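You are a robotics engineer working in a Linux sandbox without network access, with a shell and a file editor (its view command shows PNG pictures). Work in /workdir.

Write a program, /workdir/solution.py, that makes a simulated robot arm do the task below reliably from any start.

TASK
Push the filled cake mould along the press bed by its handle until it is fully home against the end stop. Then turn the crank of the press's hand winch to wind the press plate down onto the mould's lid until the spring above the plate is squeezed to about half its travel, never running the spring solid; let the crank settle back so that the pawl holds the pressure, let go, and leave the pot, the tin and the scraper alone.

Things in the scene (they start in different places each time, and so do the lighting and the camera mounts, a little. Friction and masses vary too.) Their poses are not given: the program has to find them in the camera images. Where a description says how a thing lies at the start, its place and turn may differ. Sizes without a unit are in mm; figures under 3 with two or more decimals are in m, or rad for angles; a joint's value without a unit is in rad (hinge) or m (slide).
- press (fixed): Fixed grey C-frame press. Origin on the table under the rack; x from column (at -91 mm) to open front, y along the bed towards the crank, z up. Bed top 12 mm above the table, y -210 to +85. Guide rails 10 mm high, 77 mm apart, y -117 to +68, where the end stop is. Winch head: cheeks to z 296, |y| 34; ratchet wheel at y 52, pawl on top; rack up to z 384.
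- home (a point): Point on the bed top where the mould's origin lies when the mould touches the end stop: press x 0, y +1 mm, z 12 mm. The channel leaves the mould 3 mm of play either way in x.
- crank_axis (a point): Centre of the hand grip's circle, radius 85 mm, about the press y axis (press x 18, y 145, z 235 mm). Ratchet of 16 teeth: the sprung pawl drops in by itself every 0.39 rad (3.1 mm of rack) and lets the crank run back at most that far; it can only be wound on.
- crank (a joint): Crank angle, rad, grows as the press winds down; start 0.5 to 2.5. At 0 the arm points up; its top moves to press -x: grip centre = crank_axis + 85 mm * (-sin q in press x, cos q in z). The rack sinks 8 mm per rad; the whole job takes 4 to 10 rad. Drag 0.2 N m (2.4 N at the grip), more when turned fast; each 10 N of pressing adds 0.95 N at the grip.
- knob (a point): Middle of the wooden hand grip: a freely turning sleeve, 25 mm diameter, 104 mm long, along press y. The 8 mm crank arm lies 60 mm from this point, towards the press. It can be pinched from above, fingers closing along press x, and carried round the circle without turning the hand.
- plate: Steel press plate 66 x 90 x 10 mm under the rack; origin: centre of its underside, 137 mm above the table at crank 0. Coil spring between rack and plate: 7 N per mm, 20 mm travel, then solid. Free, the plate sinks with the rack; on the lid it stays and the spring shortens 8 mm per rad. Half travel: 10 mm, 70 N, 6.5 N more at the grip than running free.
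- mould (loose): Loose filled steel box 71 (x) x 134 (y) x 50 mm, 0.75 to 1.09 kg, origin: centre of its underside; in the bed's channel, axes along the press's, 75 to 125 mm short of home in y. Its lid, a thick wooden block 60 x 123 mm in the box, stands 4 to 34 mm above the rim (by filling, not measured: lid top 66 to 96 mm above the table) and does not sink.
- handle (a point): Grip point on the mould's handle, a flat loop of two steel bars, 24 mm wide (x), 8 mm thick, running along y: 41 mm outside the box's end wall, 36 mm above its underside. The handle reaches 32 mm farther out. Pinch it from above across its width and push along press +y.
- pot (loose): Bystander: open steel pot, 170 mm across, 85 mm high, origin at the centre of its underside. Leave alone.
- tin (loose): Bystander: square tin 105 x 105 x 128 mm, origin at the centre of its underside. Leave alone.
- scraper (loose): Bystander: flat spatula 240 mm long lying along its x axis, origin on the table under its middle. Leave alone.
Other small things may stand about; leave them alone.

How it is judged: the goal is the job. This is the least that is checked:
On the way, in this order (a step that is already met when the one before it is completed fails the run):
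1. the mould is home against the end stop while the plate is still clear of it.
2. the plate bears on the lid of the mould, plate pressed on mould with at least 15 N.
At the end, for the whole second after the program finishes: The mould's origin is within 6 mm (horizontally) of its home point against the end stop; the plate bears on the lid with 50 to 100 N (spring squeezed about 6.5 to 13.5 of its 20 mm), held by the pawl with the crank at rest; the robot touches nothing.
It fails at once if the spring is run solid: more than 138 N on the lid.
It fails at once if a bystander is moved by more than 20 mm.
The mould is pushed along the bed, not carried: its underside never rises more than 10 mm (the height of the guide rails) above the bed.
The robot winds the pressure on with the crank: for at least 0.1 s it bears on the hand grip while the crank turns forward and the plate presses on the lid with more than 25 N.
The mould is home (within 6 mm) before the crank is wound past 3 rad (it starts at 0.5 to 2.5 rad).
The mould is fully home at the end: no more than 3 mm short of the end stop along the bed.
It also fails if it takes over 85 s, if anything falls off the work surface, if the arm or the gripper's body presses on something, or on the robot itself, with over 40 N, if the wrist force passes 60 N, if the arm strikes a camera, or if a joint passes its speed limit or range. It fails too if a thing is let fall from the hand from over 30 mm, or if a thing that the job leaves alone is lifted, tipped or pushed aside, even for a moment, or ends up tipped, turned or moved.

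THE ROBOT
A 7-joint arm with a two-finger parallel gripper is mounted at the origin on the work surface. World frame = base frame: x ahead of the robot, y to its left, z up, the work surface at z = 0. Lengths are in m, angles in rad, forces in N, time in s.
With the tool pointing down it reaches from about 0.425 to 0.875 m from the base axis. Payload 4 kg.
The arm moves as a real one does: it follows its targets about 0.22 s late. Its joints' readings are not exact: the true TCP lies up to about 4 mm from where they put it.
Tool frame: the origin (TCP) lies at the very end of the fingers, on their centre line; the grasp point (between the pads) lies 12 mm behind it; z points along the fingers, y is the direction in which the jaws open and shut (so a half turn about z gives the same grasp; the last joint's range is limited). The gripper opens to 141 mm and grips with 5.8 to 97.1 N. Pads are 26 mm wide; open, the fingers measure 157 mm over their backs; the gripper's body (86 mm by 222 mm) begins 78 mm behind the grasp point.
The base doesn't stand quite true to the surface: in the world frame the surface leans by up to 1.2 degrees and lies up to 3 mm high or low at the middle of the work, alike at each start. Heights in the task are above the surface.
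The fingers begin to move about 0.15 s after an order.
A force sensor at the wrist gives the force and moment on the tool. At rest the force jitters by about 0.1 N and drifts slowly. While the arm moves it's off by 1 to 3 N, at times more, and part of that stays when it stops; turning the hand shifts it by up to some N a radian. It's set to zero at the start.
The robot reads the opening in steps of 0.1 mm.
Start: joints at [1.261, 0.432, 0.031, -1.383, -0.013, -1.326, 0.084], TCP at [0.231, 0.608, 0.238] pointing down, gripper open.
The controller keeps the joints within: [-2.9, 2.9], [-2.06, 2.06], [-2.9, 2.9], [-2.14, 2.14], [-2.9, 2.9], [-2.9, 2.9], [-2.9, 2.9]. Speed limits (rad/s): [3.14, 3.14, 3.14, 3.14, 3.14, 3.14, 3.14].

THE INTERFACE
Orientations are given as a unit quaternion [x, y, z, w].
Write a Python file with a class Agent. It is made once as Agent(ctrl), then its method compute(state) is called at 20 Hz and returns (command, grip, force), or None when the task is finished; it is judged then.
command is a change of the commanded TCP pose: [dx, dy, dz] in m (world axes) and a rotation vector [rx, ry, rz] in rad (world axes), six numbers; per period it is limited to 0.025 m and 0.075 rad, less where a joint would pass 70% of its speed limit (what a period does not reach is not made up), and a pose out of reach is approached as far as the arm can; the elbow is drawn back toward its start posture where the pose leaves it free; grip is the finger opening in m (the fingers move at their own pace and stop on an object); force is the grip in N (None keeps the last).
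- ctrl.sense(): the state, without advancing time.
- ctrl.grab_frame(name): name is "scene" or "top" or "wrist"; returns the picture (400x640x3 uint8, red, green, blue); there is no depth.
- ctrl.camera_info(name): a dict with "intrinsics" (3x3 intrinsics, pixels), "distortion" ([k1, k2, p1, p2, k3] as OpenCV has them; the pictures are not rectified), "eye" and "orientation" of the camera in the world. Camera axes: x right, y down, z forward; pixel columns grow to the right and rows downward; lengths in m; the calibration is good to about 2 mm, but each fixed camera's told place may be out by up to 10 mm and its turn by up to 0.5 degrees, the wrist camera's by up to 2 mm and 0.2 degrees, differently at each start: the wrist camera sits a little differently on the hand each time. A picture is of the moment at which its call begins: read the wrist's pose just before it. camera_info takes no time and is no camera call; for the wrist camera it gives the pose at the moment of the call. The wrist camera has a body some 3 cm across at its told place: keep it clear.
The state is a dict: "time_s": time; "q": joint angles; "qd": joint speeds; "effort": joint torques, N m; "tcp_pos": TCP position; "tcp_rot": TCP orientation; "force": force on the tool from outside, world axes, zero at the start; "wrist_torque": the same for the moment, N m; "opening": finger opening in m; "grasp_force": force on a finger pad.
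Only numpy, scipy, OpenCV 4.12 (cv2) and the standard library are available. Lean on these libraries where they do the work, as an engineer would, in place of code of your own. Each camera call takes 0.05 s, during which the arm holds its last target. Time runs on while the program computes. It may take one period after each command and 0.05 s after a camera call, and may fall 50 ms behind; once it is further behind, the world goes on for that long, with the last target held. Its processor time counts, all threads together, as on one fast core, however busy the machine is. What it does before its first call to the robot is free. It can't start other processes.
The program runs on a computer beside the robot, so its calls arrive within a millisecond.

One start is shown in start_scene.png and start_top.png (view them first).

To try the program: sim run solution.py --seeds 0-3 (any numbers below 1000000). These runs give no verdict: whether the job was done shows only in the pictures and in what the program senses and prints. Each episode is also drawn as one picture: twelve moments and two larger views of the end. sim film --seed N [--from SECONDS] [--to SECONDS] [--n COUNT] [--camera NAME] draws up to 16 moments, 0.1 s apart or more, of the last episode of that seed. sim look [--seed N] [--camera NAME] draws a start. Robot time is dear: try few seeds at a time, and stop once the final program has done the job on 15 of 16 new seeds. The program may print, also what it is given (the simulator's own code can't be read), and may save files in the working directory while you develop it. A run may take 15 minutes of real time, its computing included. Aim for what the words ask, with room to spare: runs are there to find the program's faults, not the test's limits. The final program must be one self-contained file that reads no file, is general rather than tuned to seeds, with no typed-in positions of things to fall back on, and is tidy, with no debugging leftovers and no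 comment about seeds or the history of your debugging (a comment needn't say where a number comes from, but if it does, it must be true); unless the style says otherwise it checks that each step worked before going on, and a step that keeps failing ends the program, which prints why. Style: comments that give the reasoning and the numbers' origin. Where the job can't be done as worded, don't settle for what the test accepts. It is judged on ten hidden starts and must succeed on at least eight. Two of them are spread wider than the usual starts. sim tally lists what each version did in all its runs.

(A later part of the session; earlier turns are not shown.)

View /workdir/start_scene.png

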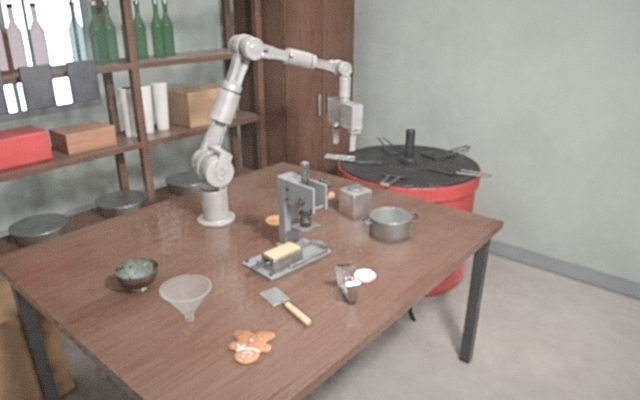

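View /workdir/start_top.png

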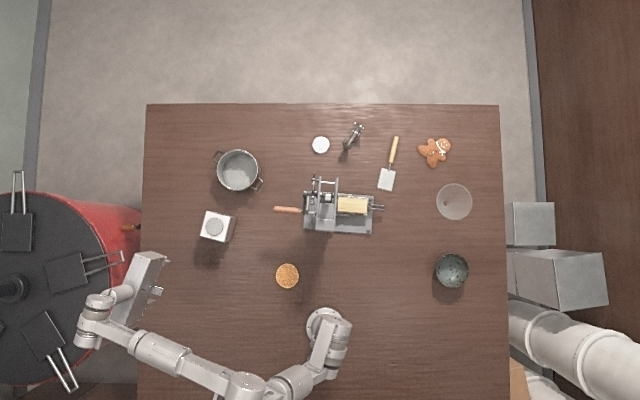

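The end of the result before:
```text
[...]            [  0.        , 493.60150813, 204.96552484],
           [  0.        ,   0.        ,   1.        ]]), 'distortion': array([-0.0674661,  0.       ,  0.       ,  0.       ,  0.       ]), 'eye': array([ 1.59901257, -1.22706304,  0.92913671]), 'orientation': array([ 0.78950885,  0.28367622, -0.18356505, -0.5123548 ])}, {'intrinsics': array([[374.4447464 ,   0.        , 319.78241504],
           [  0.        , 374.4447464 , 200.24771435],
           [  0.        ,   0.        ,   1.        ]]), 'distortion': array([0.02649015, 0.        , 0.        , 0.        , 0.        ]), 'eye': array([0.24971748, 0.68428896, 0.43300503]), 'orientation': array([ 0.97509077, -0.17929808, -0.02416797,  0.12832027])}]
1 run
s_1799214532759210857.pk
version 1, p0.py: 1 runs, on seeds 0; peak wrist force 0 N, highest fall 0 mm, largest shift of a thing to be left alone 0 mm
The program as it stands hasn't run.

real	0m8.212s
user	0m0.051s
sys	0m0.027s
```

```bash
cd /workdir; cat > a.py <<'E'
import pickle,glob,numpy as np,cv2
from scipy.spatial.transform import Rotation as R
np.set_printoptions(precision=4,suppress=True)
d=pickle.load(open(glob.glob('d/s_*')[0],'rb'))
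st=d['st'];Rt=R.from_quat(st['tcp_rot']).as_matrix();c=d['wrist'][0]
print(Rt);print(Rt.T@(c['eye']-st['tcp_pos']));print(Rt.T@R.from_quat(c['orientation']).as_matrix())
a=cv2.resize(d['top'][1][150:260,255:405,::-1],None,fx=6,fy=6,interpolation=cv2.INTER_CUBIC)
b=cv2.resize(d['scene'][1][150:290,220:370,::-1],None,fx=6,fy=6,interpolation=cv2.INTER_CUBIC)
cv2.imwrite('m.png',np.vstack([a,b]))
E
python3 a.py
```

View /workdir/m.png

```text
[[ 0.356   0.9345 -0.0032]
 [ 0.9345 -0.356  -0.0056]
 [-0.0063 -0.001  -1.    ]]
[ 0.0797 -0.0098 -0.1973]
[[ 0.0001 -0.9675 -0.2528]
 [ 1.      0.0002 -0.0001]
 [ 0.0001 -0.2528  0.9675]]
```

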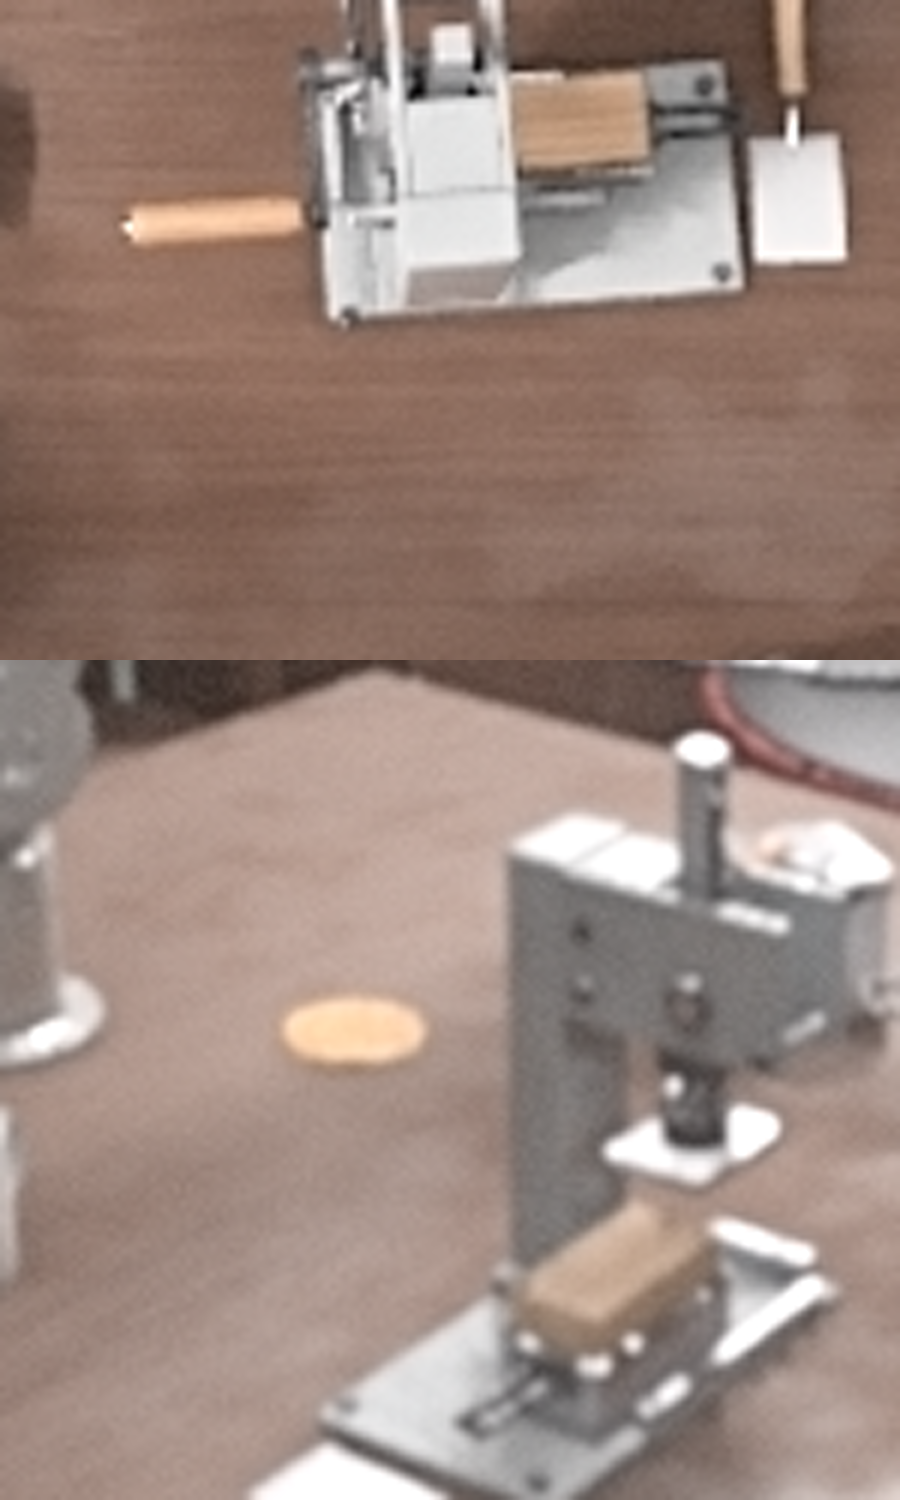

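```bash
cd /workdir; for s in 7 8 9 10 11 12 13 14 15 16 17 18 19 20 21 22 23 24; do sim look --seed $s --camera top; done >/dev/null; mkdir -p tops; for i in 1 2 3 4 5 6 $(seq 8 25); do cp pics/look_$i.png tops/t$(printf %02d $((i>6?i-1:i))).png; done
cat > a.py <<'E'
import glob,numpy as np,cv2
rows=[]
for f in sorted(glob.glob('tops/*'))[:24:4]:
    I=cv2.imread(f)[100:330,140:520]
    F=cv2.GaussianBlur(I.astype('f4'),(0,0),.7)+5;b,g,r=cv2.split(F);s=b+g+r
    v=lambda x:cv2.cvtColor(np.clip(x,0,255).astype('u1'),8)
    rows.append(np.hstack([I,v((r-g)/s*2000+30),v((g-b)/s*2000+30)]))
cv2.imwrite('m.png',np.vstack(rows))
I=[cv2.imread(f)[100:300,200:500] for f in sorted(glob.glob('tops/*'))]
cv2.imwrite('m2.png',np.vstack([np.hstack(I[i:i+4]) for i in range(0,24,4)]))
E
python3 a.py
```

View /workdir/m.png

View /workdir/m2.png

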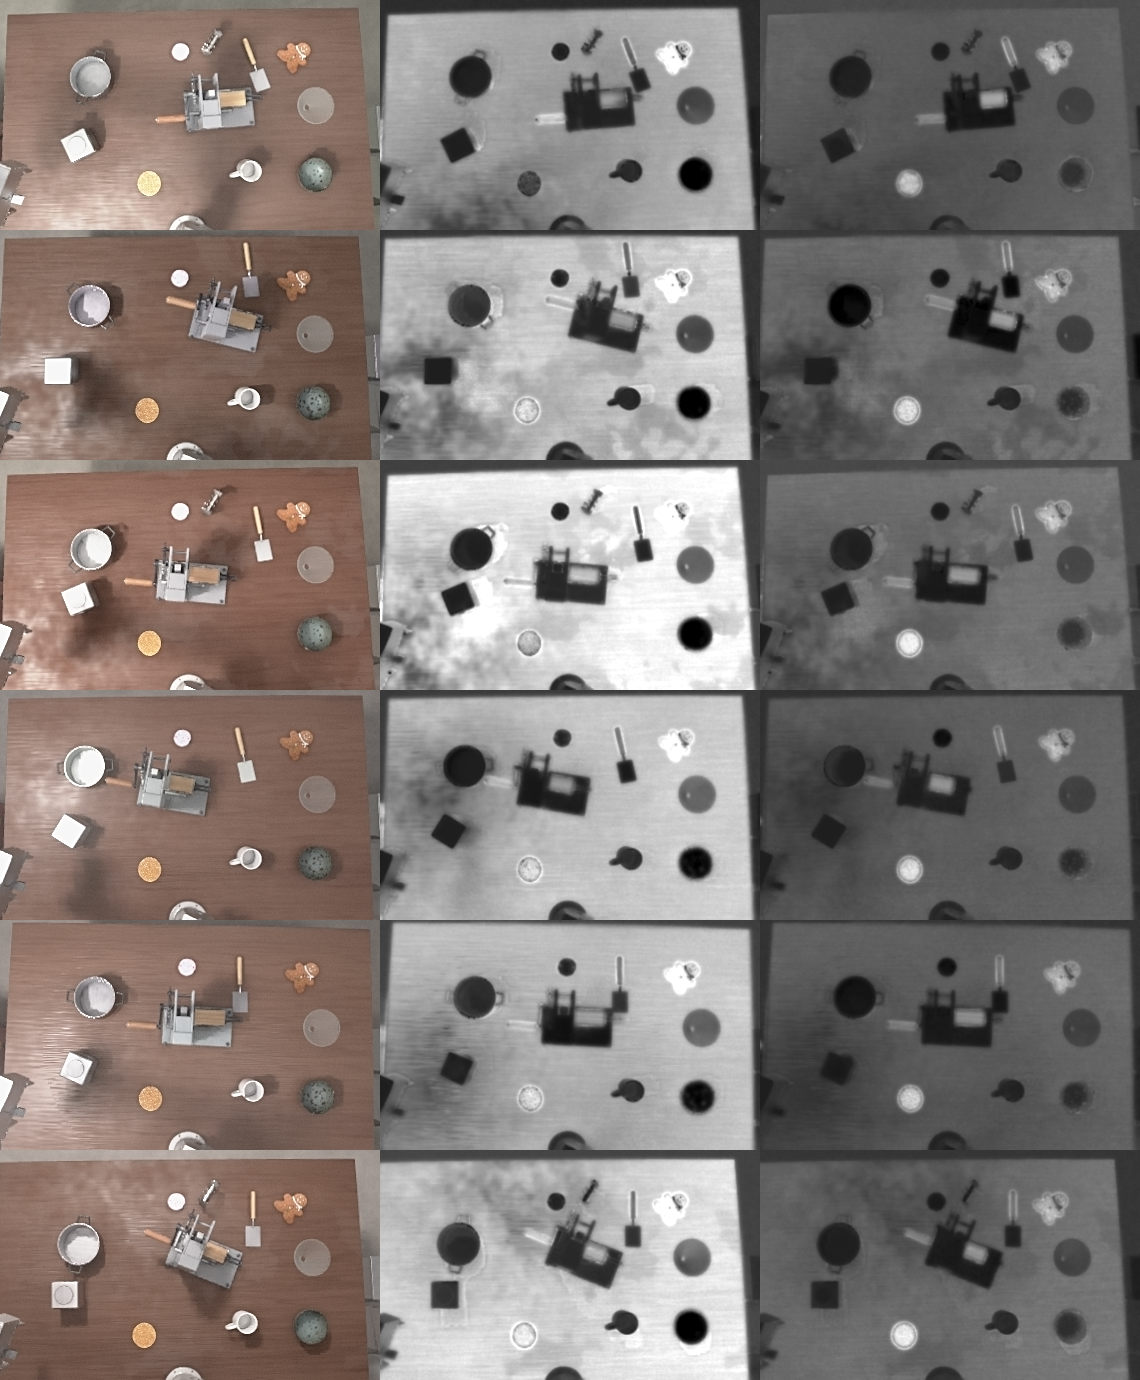

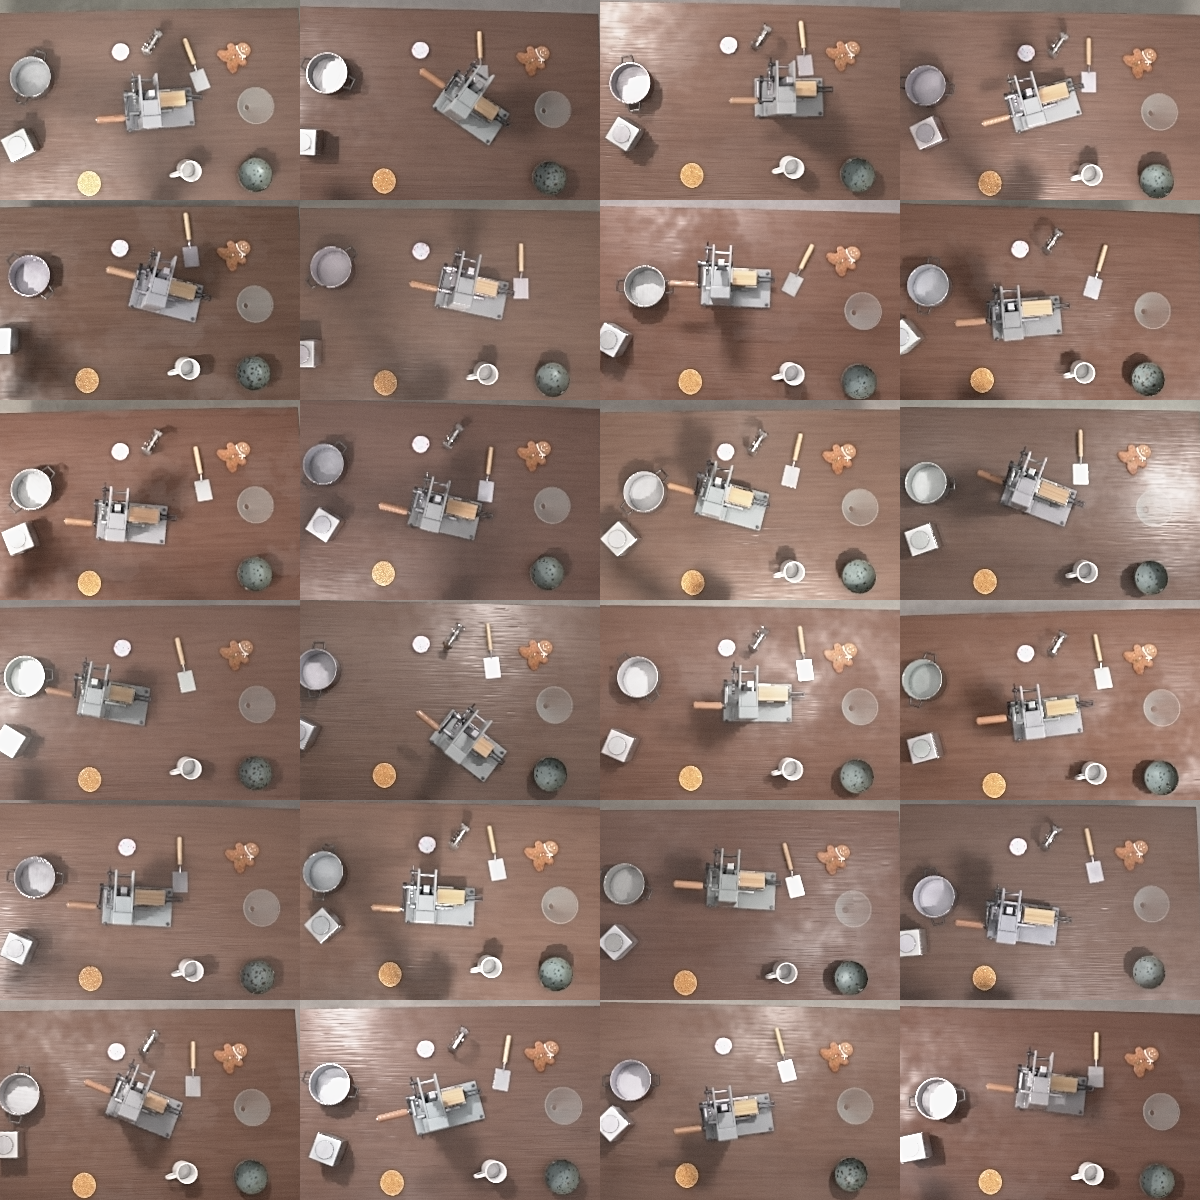

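```bash
cd /workdir; cat > base.py <<'E'
import cv2
import numpy as np
from scipy.spatial.transform import Rotation
cv2.setNumThreads(1)
class View:
    def __init__(s, info, image):
        s.K,s.dist,s.eye=info['intrinsics'],info['distortion'],np.array(info['eye'])
        s.rot=Rotation.from_quat(info['orientation']).as_matrix()
        s.rgb=image.astype(np.float32)
        f=cv2.GaussianBlur(s.rgb,(0,0),.7)+5
        s.warmth=(f[...,0]-f[...,2])/f.sum(2)
    def project(s,p):
        c=(p-s.eye)@s.rot
        u=c[...,:2]/c[...,2:]
        r2=(u*u).sum(-1,keepdims=True)
        return u*(1+s.dist[0]*r2)*s.K[0,0]+s.K[:2,2]
def coarse(v):
    cell=.005
    xs,ys=np.arange(.1,1.15,cell),np.arange(-.7,.7,cell)
    X,Y=np.meshgrid(xs,ys,indexing='ij')
    def plan(z):
        uv=v.project(np.dstack([X,Y,X*0+z])).astype('f4')
        return cv2.remap(v.warmth,uv,None,cv2.INTER_LINEAR)
    bed,lid=plan(.012),plan(.08)
    t=np.median(bed);bed=np.clip(bed/t,0,.8);lid=np.clip(lid/t,0,1.2)
    g=np.arange(-56,57)*cell;U,V=np.meshgrid(g,g,indexing='ij')
    best=[]
    for yaw in np.radians(np.arange(-180,180,3)):
        x,y=U*np.cos(yaw)+V*np.sin(yaw),-U*np.sin(yaw)+V*np.cos(yaw)
        box=lambda a,b,c,d:(x>a)&(x<b)&(y>c)&(y<d)
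        m=lambda k:(k/k.sum()).astype('f4')
        B=box(-.12,.05,-.21,.085);ring=box(-.145,.075,-.235,.11)&~B
        sc=cv2.filter2D(bed,-1,m(ring)-m(B&~box(-.04,.06,-.2,-.02)))
        L=box(-.025,.025,-.135,-.07);S=box(-.08,-.045,-.135,-.07)
        sc+=.3*cv2.filter2D(lid,-1,m(L)-m(S))
        i=np.unravel_index(sc.argmax(),sc.shape);best.append((sc[i],X[i],Y[i],yaw))
    return max(best),best
E
cat > a.py <<'E'
from base import *
import pickle,glob,time
d=pickle.load(open(glob.glob('d/s_*')[0],'rb'))
T=[]
for f in sorted(glob.glob('tops/*')):
    I=cv2.imread(f);v=View(d['top'][0],I[...,::-1]);t=time.time();(s,x,y,a),al=coarse(v)
    print(f,np.round([s,x,y,np.degrees(a),max(b[0] for b in al if abs(b[3]-a)>.5),time.time()-t],3))
    P=np.array([[-.12,-.21,.012],[.05,-.21,.012],[.05,.085,.012],[-.12,.085,.012]])@Rotation.from_euler('z',a).as_matrix().T+[x,y,0]
    cv2.polylines(I,[v.project(P).round().astype('i4')],1,(0,255,0));T.append(I[100:300,200:500])
cv2.imwrite('m2.png',np.vstack([np.hstack(T[i:i+4]) for i in range(0,24,4)]))
E
python3 a.py
```

View /workdir/m2.png

```text
tops/t01.png [ 0.972  0.56  -0.085  3.     0.742  1.46 ]
tops/t02.png [  0.93    0.59   -0.175 -39.      0.711   1.432]
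tops/t03.png [ 0.848  0.61  -0.215  0.     0.692  1.415]
tops/t04.png [ 0.937  0.565 -0.015 15.     0.677  1.385]
tops/t05.png [  0.953   0.64   -0.13  -18.      0.746   1.395]
tops/t06.png [  0.854   0.64   -0.15  -15.      0.656   1.417]
tops/t07.png [ 0.787  0.66   0.01  -3.     0.7    1.407]
tops/t08.png [0.823 0.52  0.06  6.    0.663 1.411]
tops/t09.png [ 0.915  0.515  0.03  -6.     0.666  1.338]
tops/t10.png [  0.943   0.555  -0.035 -15.      0.717   1.373]
tops/t11.png [ 8.630e-01  6.050e-01  1.500e-02 -1.800e+01  6.880e-01  1.157e+00]
tops/t12.png [ 9.40e-01  6.40e-01 -1.50e-02 -2.40e+01  7.30e-01  1.12e+00]
tops/t13.png [ 0.91   0.605  0.105 -9.     0.692  1.166]
tops/t14.png [  0.957   0.44   -0.155 -39.      0.706   1.38 ]
tops/t15.png [ 0.716  0.595 -0.08  -3.     0.612  1.393]
tops/t16.png [ 0.887  0.52  -0.025  6.     0.687  1.293]
tops/t17.png [ 0.967  0.58   0.01  -3.     0.73   1.318]
tops/t18.png [ 0.929  0.585 -0.005 -3.     0.692  1.409]
tops/t19.png [ 0.915  0.655 -0.015 -6.     0.707  1.332]
tops/t20.png [ 0.954  0.51   0.065 -6.     0.731  1.312]
tops/t21.png [  0.881   0.59   -0.04  -24.      0.655   1.276]
tops/t22.png [ 0.947  0.55  -0.025 15.     0.697  1.328]
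tops/t23.png [0.929 0.52  0.01  9.    0.671 1.383]
tops/t24.png [ 0.831  0.645 -0.06  -9.     0.67   1.377]
```

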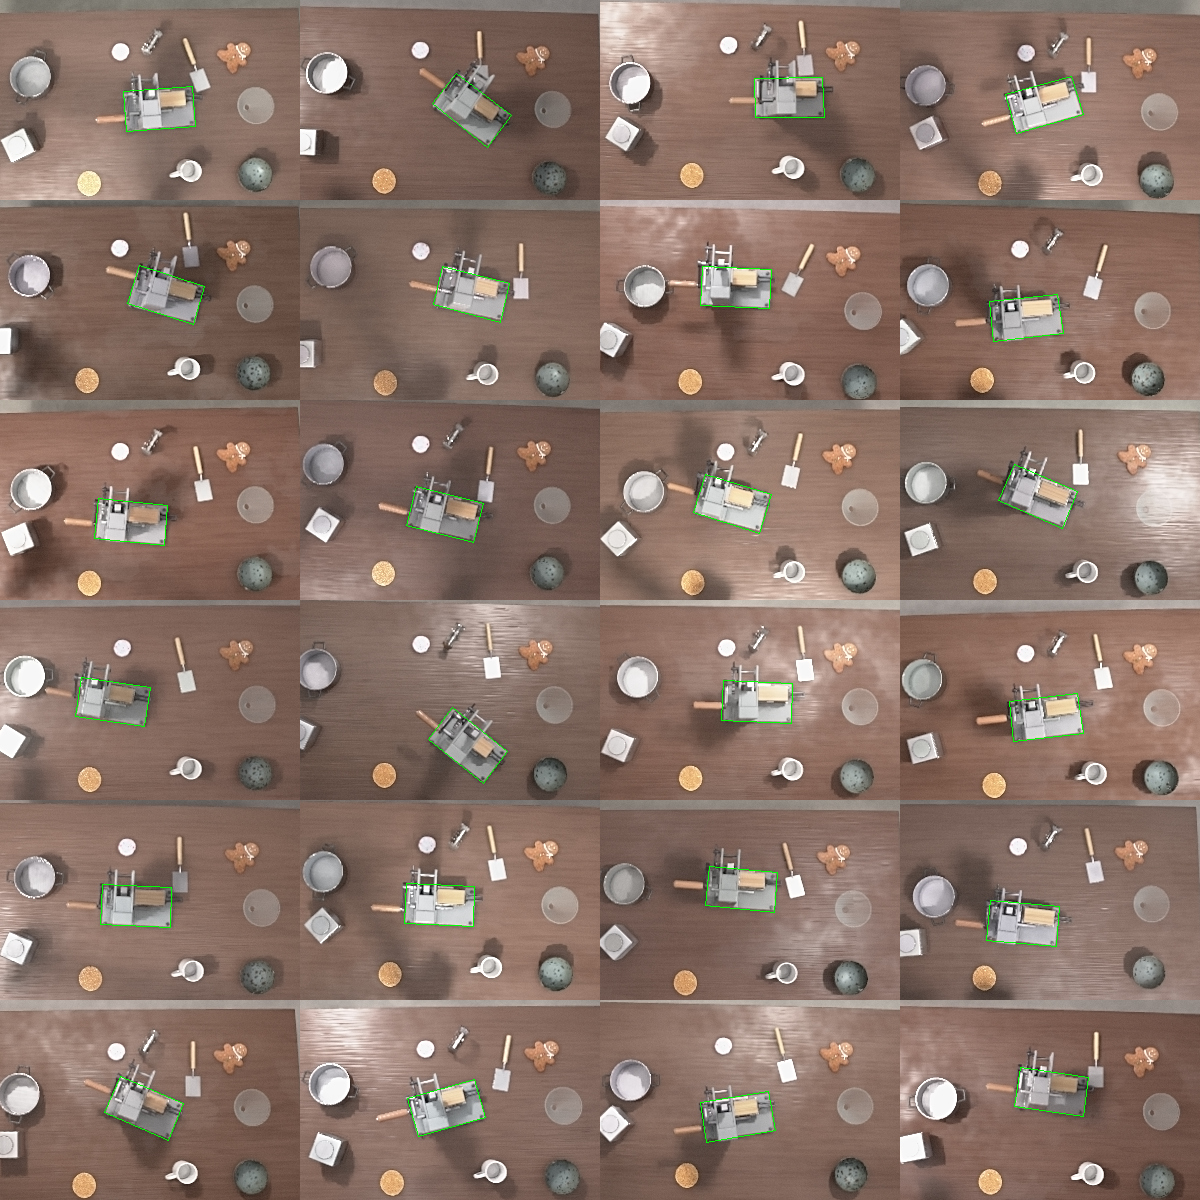

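```bash
cd /workdir; cp base.py p1.py; cat >> p1.py <<'E'
import pickle,time
np.set_printoptions(precision=4,suppress=True,linewidth=200)
class Agent:
    def __init__(s,c): s.c=c; s.g=s.run()
    def compute(s,st):
        s.st=st
        return next(s.g,None)
    def step(s,p,R):
        c=np.r_[p-s.p,(R*s.R.inv()).as_rotvec()];s.p,s.R=p,R
        return c,.14,None
    def move(s,p,R):
        p0,R0=s.p,s.R;rv=(R*R0.inv()).as_rotvec()
        n=int(20*max(.5,np.linalg.norm(p-p0)/.22,np.linalg.norm(rv)/.8))
        for i in range(1,n+1):
            u=(1-np.cos(np.pi*i/n))/2
            yield s.step(p0+u*(p-p0),Rotation.from_rotvec(rv*u)*R0)
        for i in range(14): yield s.step(p,R)
    def run(s):
        s.p,s.R=s.st['tcp_pos'],Rotation.from_quat(s.st['tcp_rot'])
        cap=lambda n:(s.c.camera_info(n),s.c.grab_frame(n))
        d={'top':cap('top'),'scene':cap('scene'),'w':[]}
        (sc,x,y,a),_=coarse(View(*d['top']));d['c']=(x,y,a);print(d['c'])
        P=Rotation.from_euler('z',a)
        yield from s.move(np.r_[s.p[:2],.43],s.R)
        for p,psi,t in [((0,.27,.36),90,25),((-.02,.15,.43),90,0),((.06,0,.44),0,0),((0,-.17,.43),-90,0),((-.02,-.15,.25),-90,0),((0,-.16,.14),-90,0),((0,-.2,.14),-90,35),((0.08,-.17,.16),-55,30),((0,-.17,.25),-90,0)]:
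            R=P*Rotation.from_euler('ZYX',[psi,t,180],degrees=True)
            yield from s.move(P.apply(p)+[x,y,0],R)
            st=s.c.sense();w=cap('wrist');d['w'].append(w)
            Rt=Rotation.from_quat(st['tcp_rot'])
            print(round(st['time_s'],1),st['q'],st['tcp_pos']-s.p,(Rt*R.inv()).magnitude().round(4),Rt.inv().apply(w[0]['eye']-st['tcp_pos']),st['force'])
        pickle.dump(d,open(f'/workdir/d/v_{x:.3f}_{y:.3f}.pk','wb'))
E
sed -i 's/(Rt\*R.inv()).magnitude().round(4)/round((Rt*R.inv()).magnitude(),4)/' p1.py
time sim run p1.py --seeds 1-2; python3 -c "
import pickle,glob,cv2,numpy as np
for f,o in zip(sorted(glob.glob('d/v_*')),('m.png','m2.png')):
  I=[w[1][...,::-1] for w in pickle.load(open(f,'rb'))['w']]
  cv2.imwrite(o,np.vstack([np.hstack(I[i:i+2]) for i in (0,2,4,6)]))"
```

View /workdir/m.png

View /workdir/m2.png

```text
seed 1: ran (20.84 s, 0.59 s of it while the program computed)
  peaks (forces smoothed over 0.04 s; joint_speed as a share of its limit): {'wrist_N': 4.68, 'joint_speed': 0.32}
  printed:
    (np.float64(0.5500000000000004), np.float64(-0.06499999999999939), np.float64(0.05235987755982989))
    5.2 [ 0.7195  0.4004 -0.0828 -1.2728 -0.326  -1.7087 -0.9911] [0.0008 0.0023 0.0023] 0.0065 [ 0.0797 -0.0098 -0.1973] [0.1107 0.9679 0.2988]
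    6.6 [ 0.3545  0.1894 -0.1269 -1.2802  0.0307 -1.6703 -1.3946] [0.0011 0.0049 0.0018] 0.0087 [ 0.0797 -0.0098 -0.1973] [ 0.2434  0.5716 -0.085 ]
    9.3 [ 0.082   0.3768 -0.1651 -1.0193  0.0608 -1.7443 -0.1149] [0.0023 0.0027 0.0014] 0.0057 [ 0.0797 -0.0098 -0.1973] [-1.1111  0.468  -0.0525]
    12.0 [-0.1772  0.3692 -0.2141 -1.0577  0.0709 -1.72    1.1503] [0.0021 0.0022 0.002 ] 0.0071 [ 0.0797 -0.0098 -0.1973] [-1.1464  0.9088  0.0779]
    13.5 [-0.1771  0.323  -0.15   -1.5226  0.0427 -1.2984  1.1862] [0.0009 0.0025 0.0024] 0.0066 [ 0.0797 -0.0098 -0.1973] [-1.2648  1.4719  0.2157]
    14.8 [-0.2222  0.434  -0.0998 -1.6247  0.0412 -1.0832  1.1854] [0.001  0.0026 0.0026] 0.006 [ 0.0797 -0.0098 -0.1973] [-1.2027  1.2477  0.0689]
    16.3 [-0.7107  0.6916  0.1522 -1.2769  0.3813 -1.5598  0.8574] [0.0026 0.0056 0.0026] 0.0086 [ 0.0797 -0.0098 -0.1973] [-1.25    0.9669  0.3233]
    17.8 [-0.5386  0.8495  0.3088 -0.9177  0.0648 -1.8261  0.6309] [-0.0001  0.0001  0.0022] 0.0076 [ 0.0797 -0.0098 -0.1973] [-1.0511  0.7508  0.1324]
    19.5 [-0.3162  0.3458  0.0016 -1.4802 -0.0066 -1.3153  1.209 ] [-0.0003  0.0002  0.002 ] 0.0069 [ 0.0797 -0.0098 -0.1973] [-1.1566  1.384   0.0632]
seed 2: ran (22.06 s, 0.61 s of it while the program computed)
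  peaks (forces smoothed over 0.04 s; joint_speed as a share of its limit): {'wrist_N': 4.35, 'joint_speed': 0.61}
  printed:
    (np.float64(0.5950000000000004), np.float64(-0.1749999999999995), np.float64(-0.6283185307179586))
    6.5 [ 0.135   0.9698  0.8349 -0.2506 -1.064  -2.3274 -0.7996] [-0.007   0.0077  0.0003] 0.0114 [ 0.0797 -0.0098 -0.1973] [-0.1355 -0.3558  0.001 ]
    7.8 [-0.2773  0.3977  0.5186 -1.0208 -0.1998 -1.7704 -0.7867] [-0.0053  0.0119 -0.0021] 0.0126 [ 0.0797 -0.0098 -0.1973] [-0.2465 -0.1214 -0.6054]
    10.5 [-0.2731  0.4643  0.0839 -0.8746 -0.0389 -1.8052  0.4114] [-0.0046  0.0114 -0.0001] 0.01 [ 0.0797 -0.0098 -0.1973] [-0.52   -0.2474 -0.0549]
    13.2 [-0.3701  0.2872 -0.1394 -1.1641  0.0413 -1.6943  1.6886] [-0.0045  0.012  -0.0002] 0.0119 [ 0.0797 -0.0098 -0.1973] [-0.6039  0.2319  0.0058]
    14.8 [-0.3444  0.2753 -0.103  -1.5864  0.0309 -1.2826  1.7346] [-0.0043  0.0122  0.    ] 0.0124 [ 0.0797 -0.0098 -0.1973] [-0.5478  0.2991 -0.041 ]
    16.0 [-0.3897  0.3902 -0.0798 -1.694   0.0379 -1.0597  1.7051] [-0.0042  0.0123  0.    ] 0.0122 [ 0.0797 -0.0098 -0.1973] [-0.7036  0.3024  0.222 ]
    17.5 [-0.9492  0.4784  0.0936 -1.6476  0.584  -1.2426  1.0589] [-0.002   0.0153 -0.0002] 0.0199 [ 0.0797 -0.0098 -0.1973] [-0.5791  0.271  -0.3009]
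    19.0 [-0.8555  0.7021  0.2689 -1.186   0.2522 -1.5816  0.9205] [-0.0055  0.0107 -0.0003] 0.0096 [ 0.0797 -0.0098 -0.1973] [-0.7831  0.2535 -0.2644]
    20.7 [-0.4775  0.2908  0.0054 -1.5605  0.     -1.2925  1.7216] [-0.0064  0.0091 -0.0004] 0.0057 [ 0.0797 -0.0098 -0.1973] [-0.9963 -0.3144 -0.0542]
seed 1 drawn, picture: /workdir/pics/film_3_1.png
seed 2 drawn, picture: /workdir/pics/film_3_2.png
2 run

real	0m48.288s
user	0m0.050s
sys	0m0.024s
```

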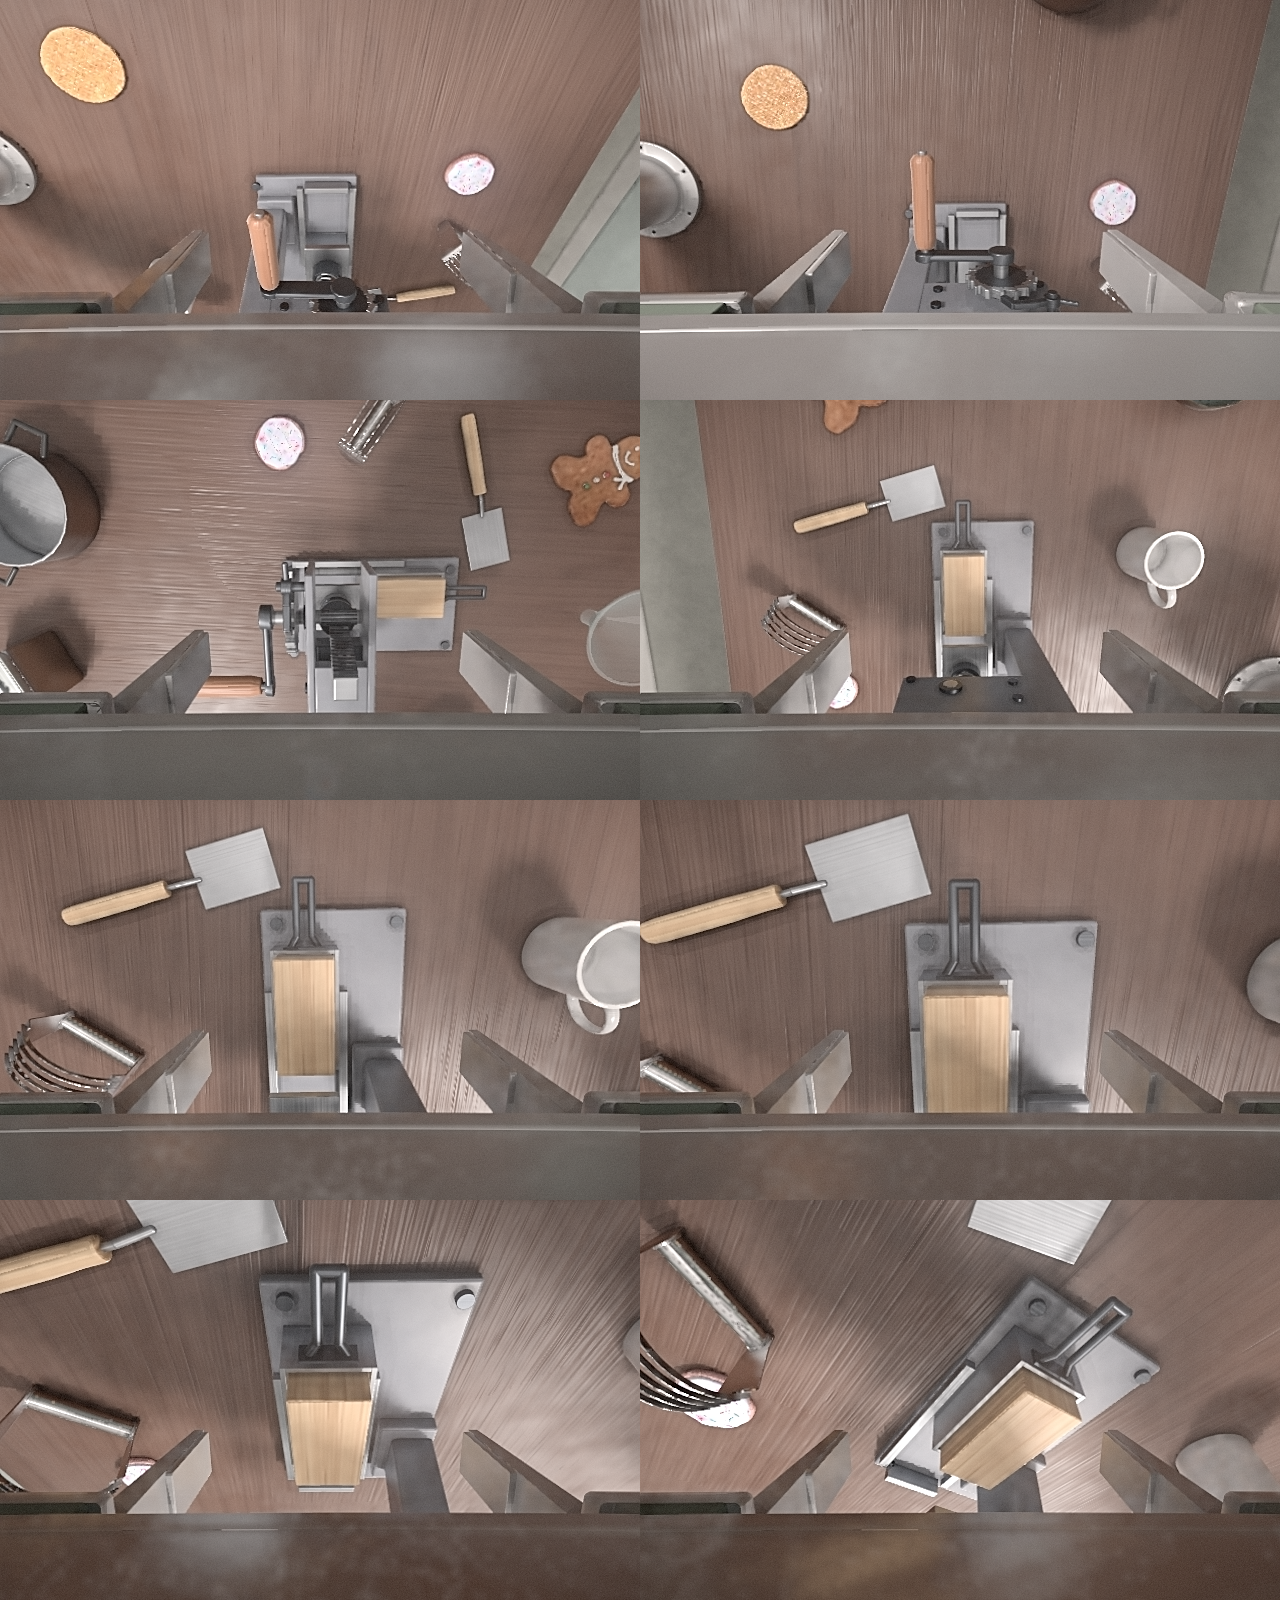

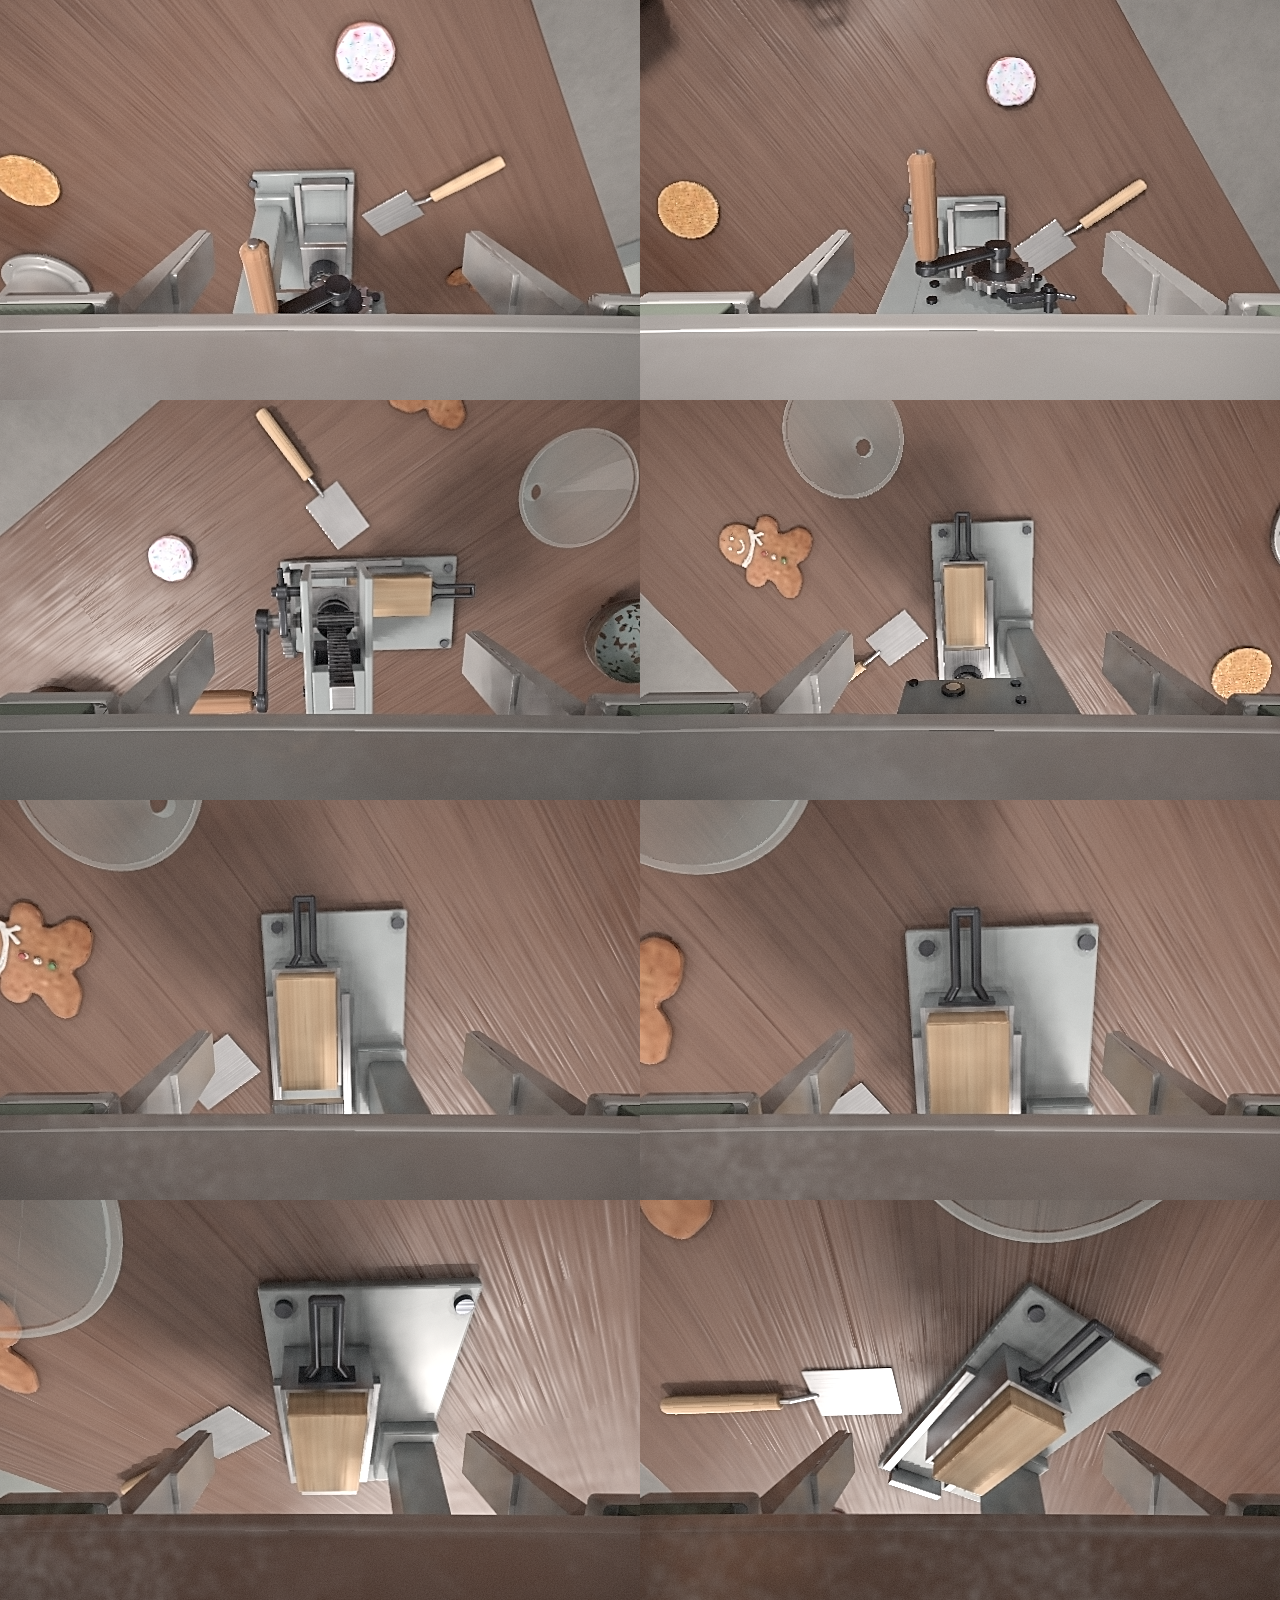

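```bash
cd /workdir; python3 -c "
import pickle,glob,cv2,numpy as np
rows=[]
for f in sorted(glob.glob('d/v_*')):
  W=pickle.load(open(f,'rb'))['w']
  A=[cv2.resize(W[i][1][y:y+n,x:x+n,::-1],(450,450),interpolation=cv2.INTER_CUBIC) for i,x,y,n in ((1,250,140,150),(5,255,100,210),(7,280,130,170))]
  A=np.hstack(A);F=A.astype('f4');rows+=[A,cv2.cvtColor(np.clip((F[...,2]-F[...,0])*2.2+40,0,255).astype('u1'),8)]
cv2.imwrite('m.png',np.vstack(rows))"
```

View /workdir/m.png

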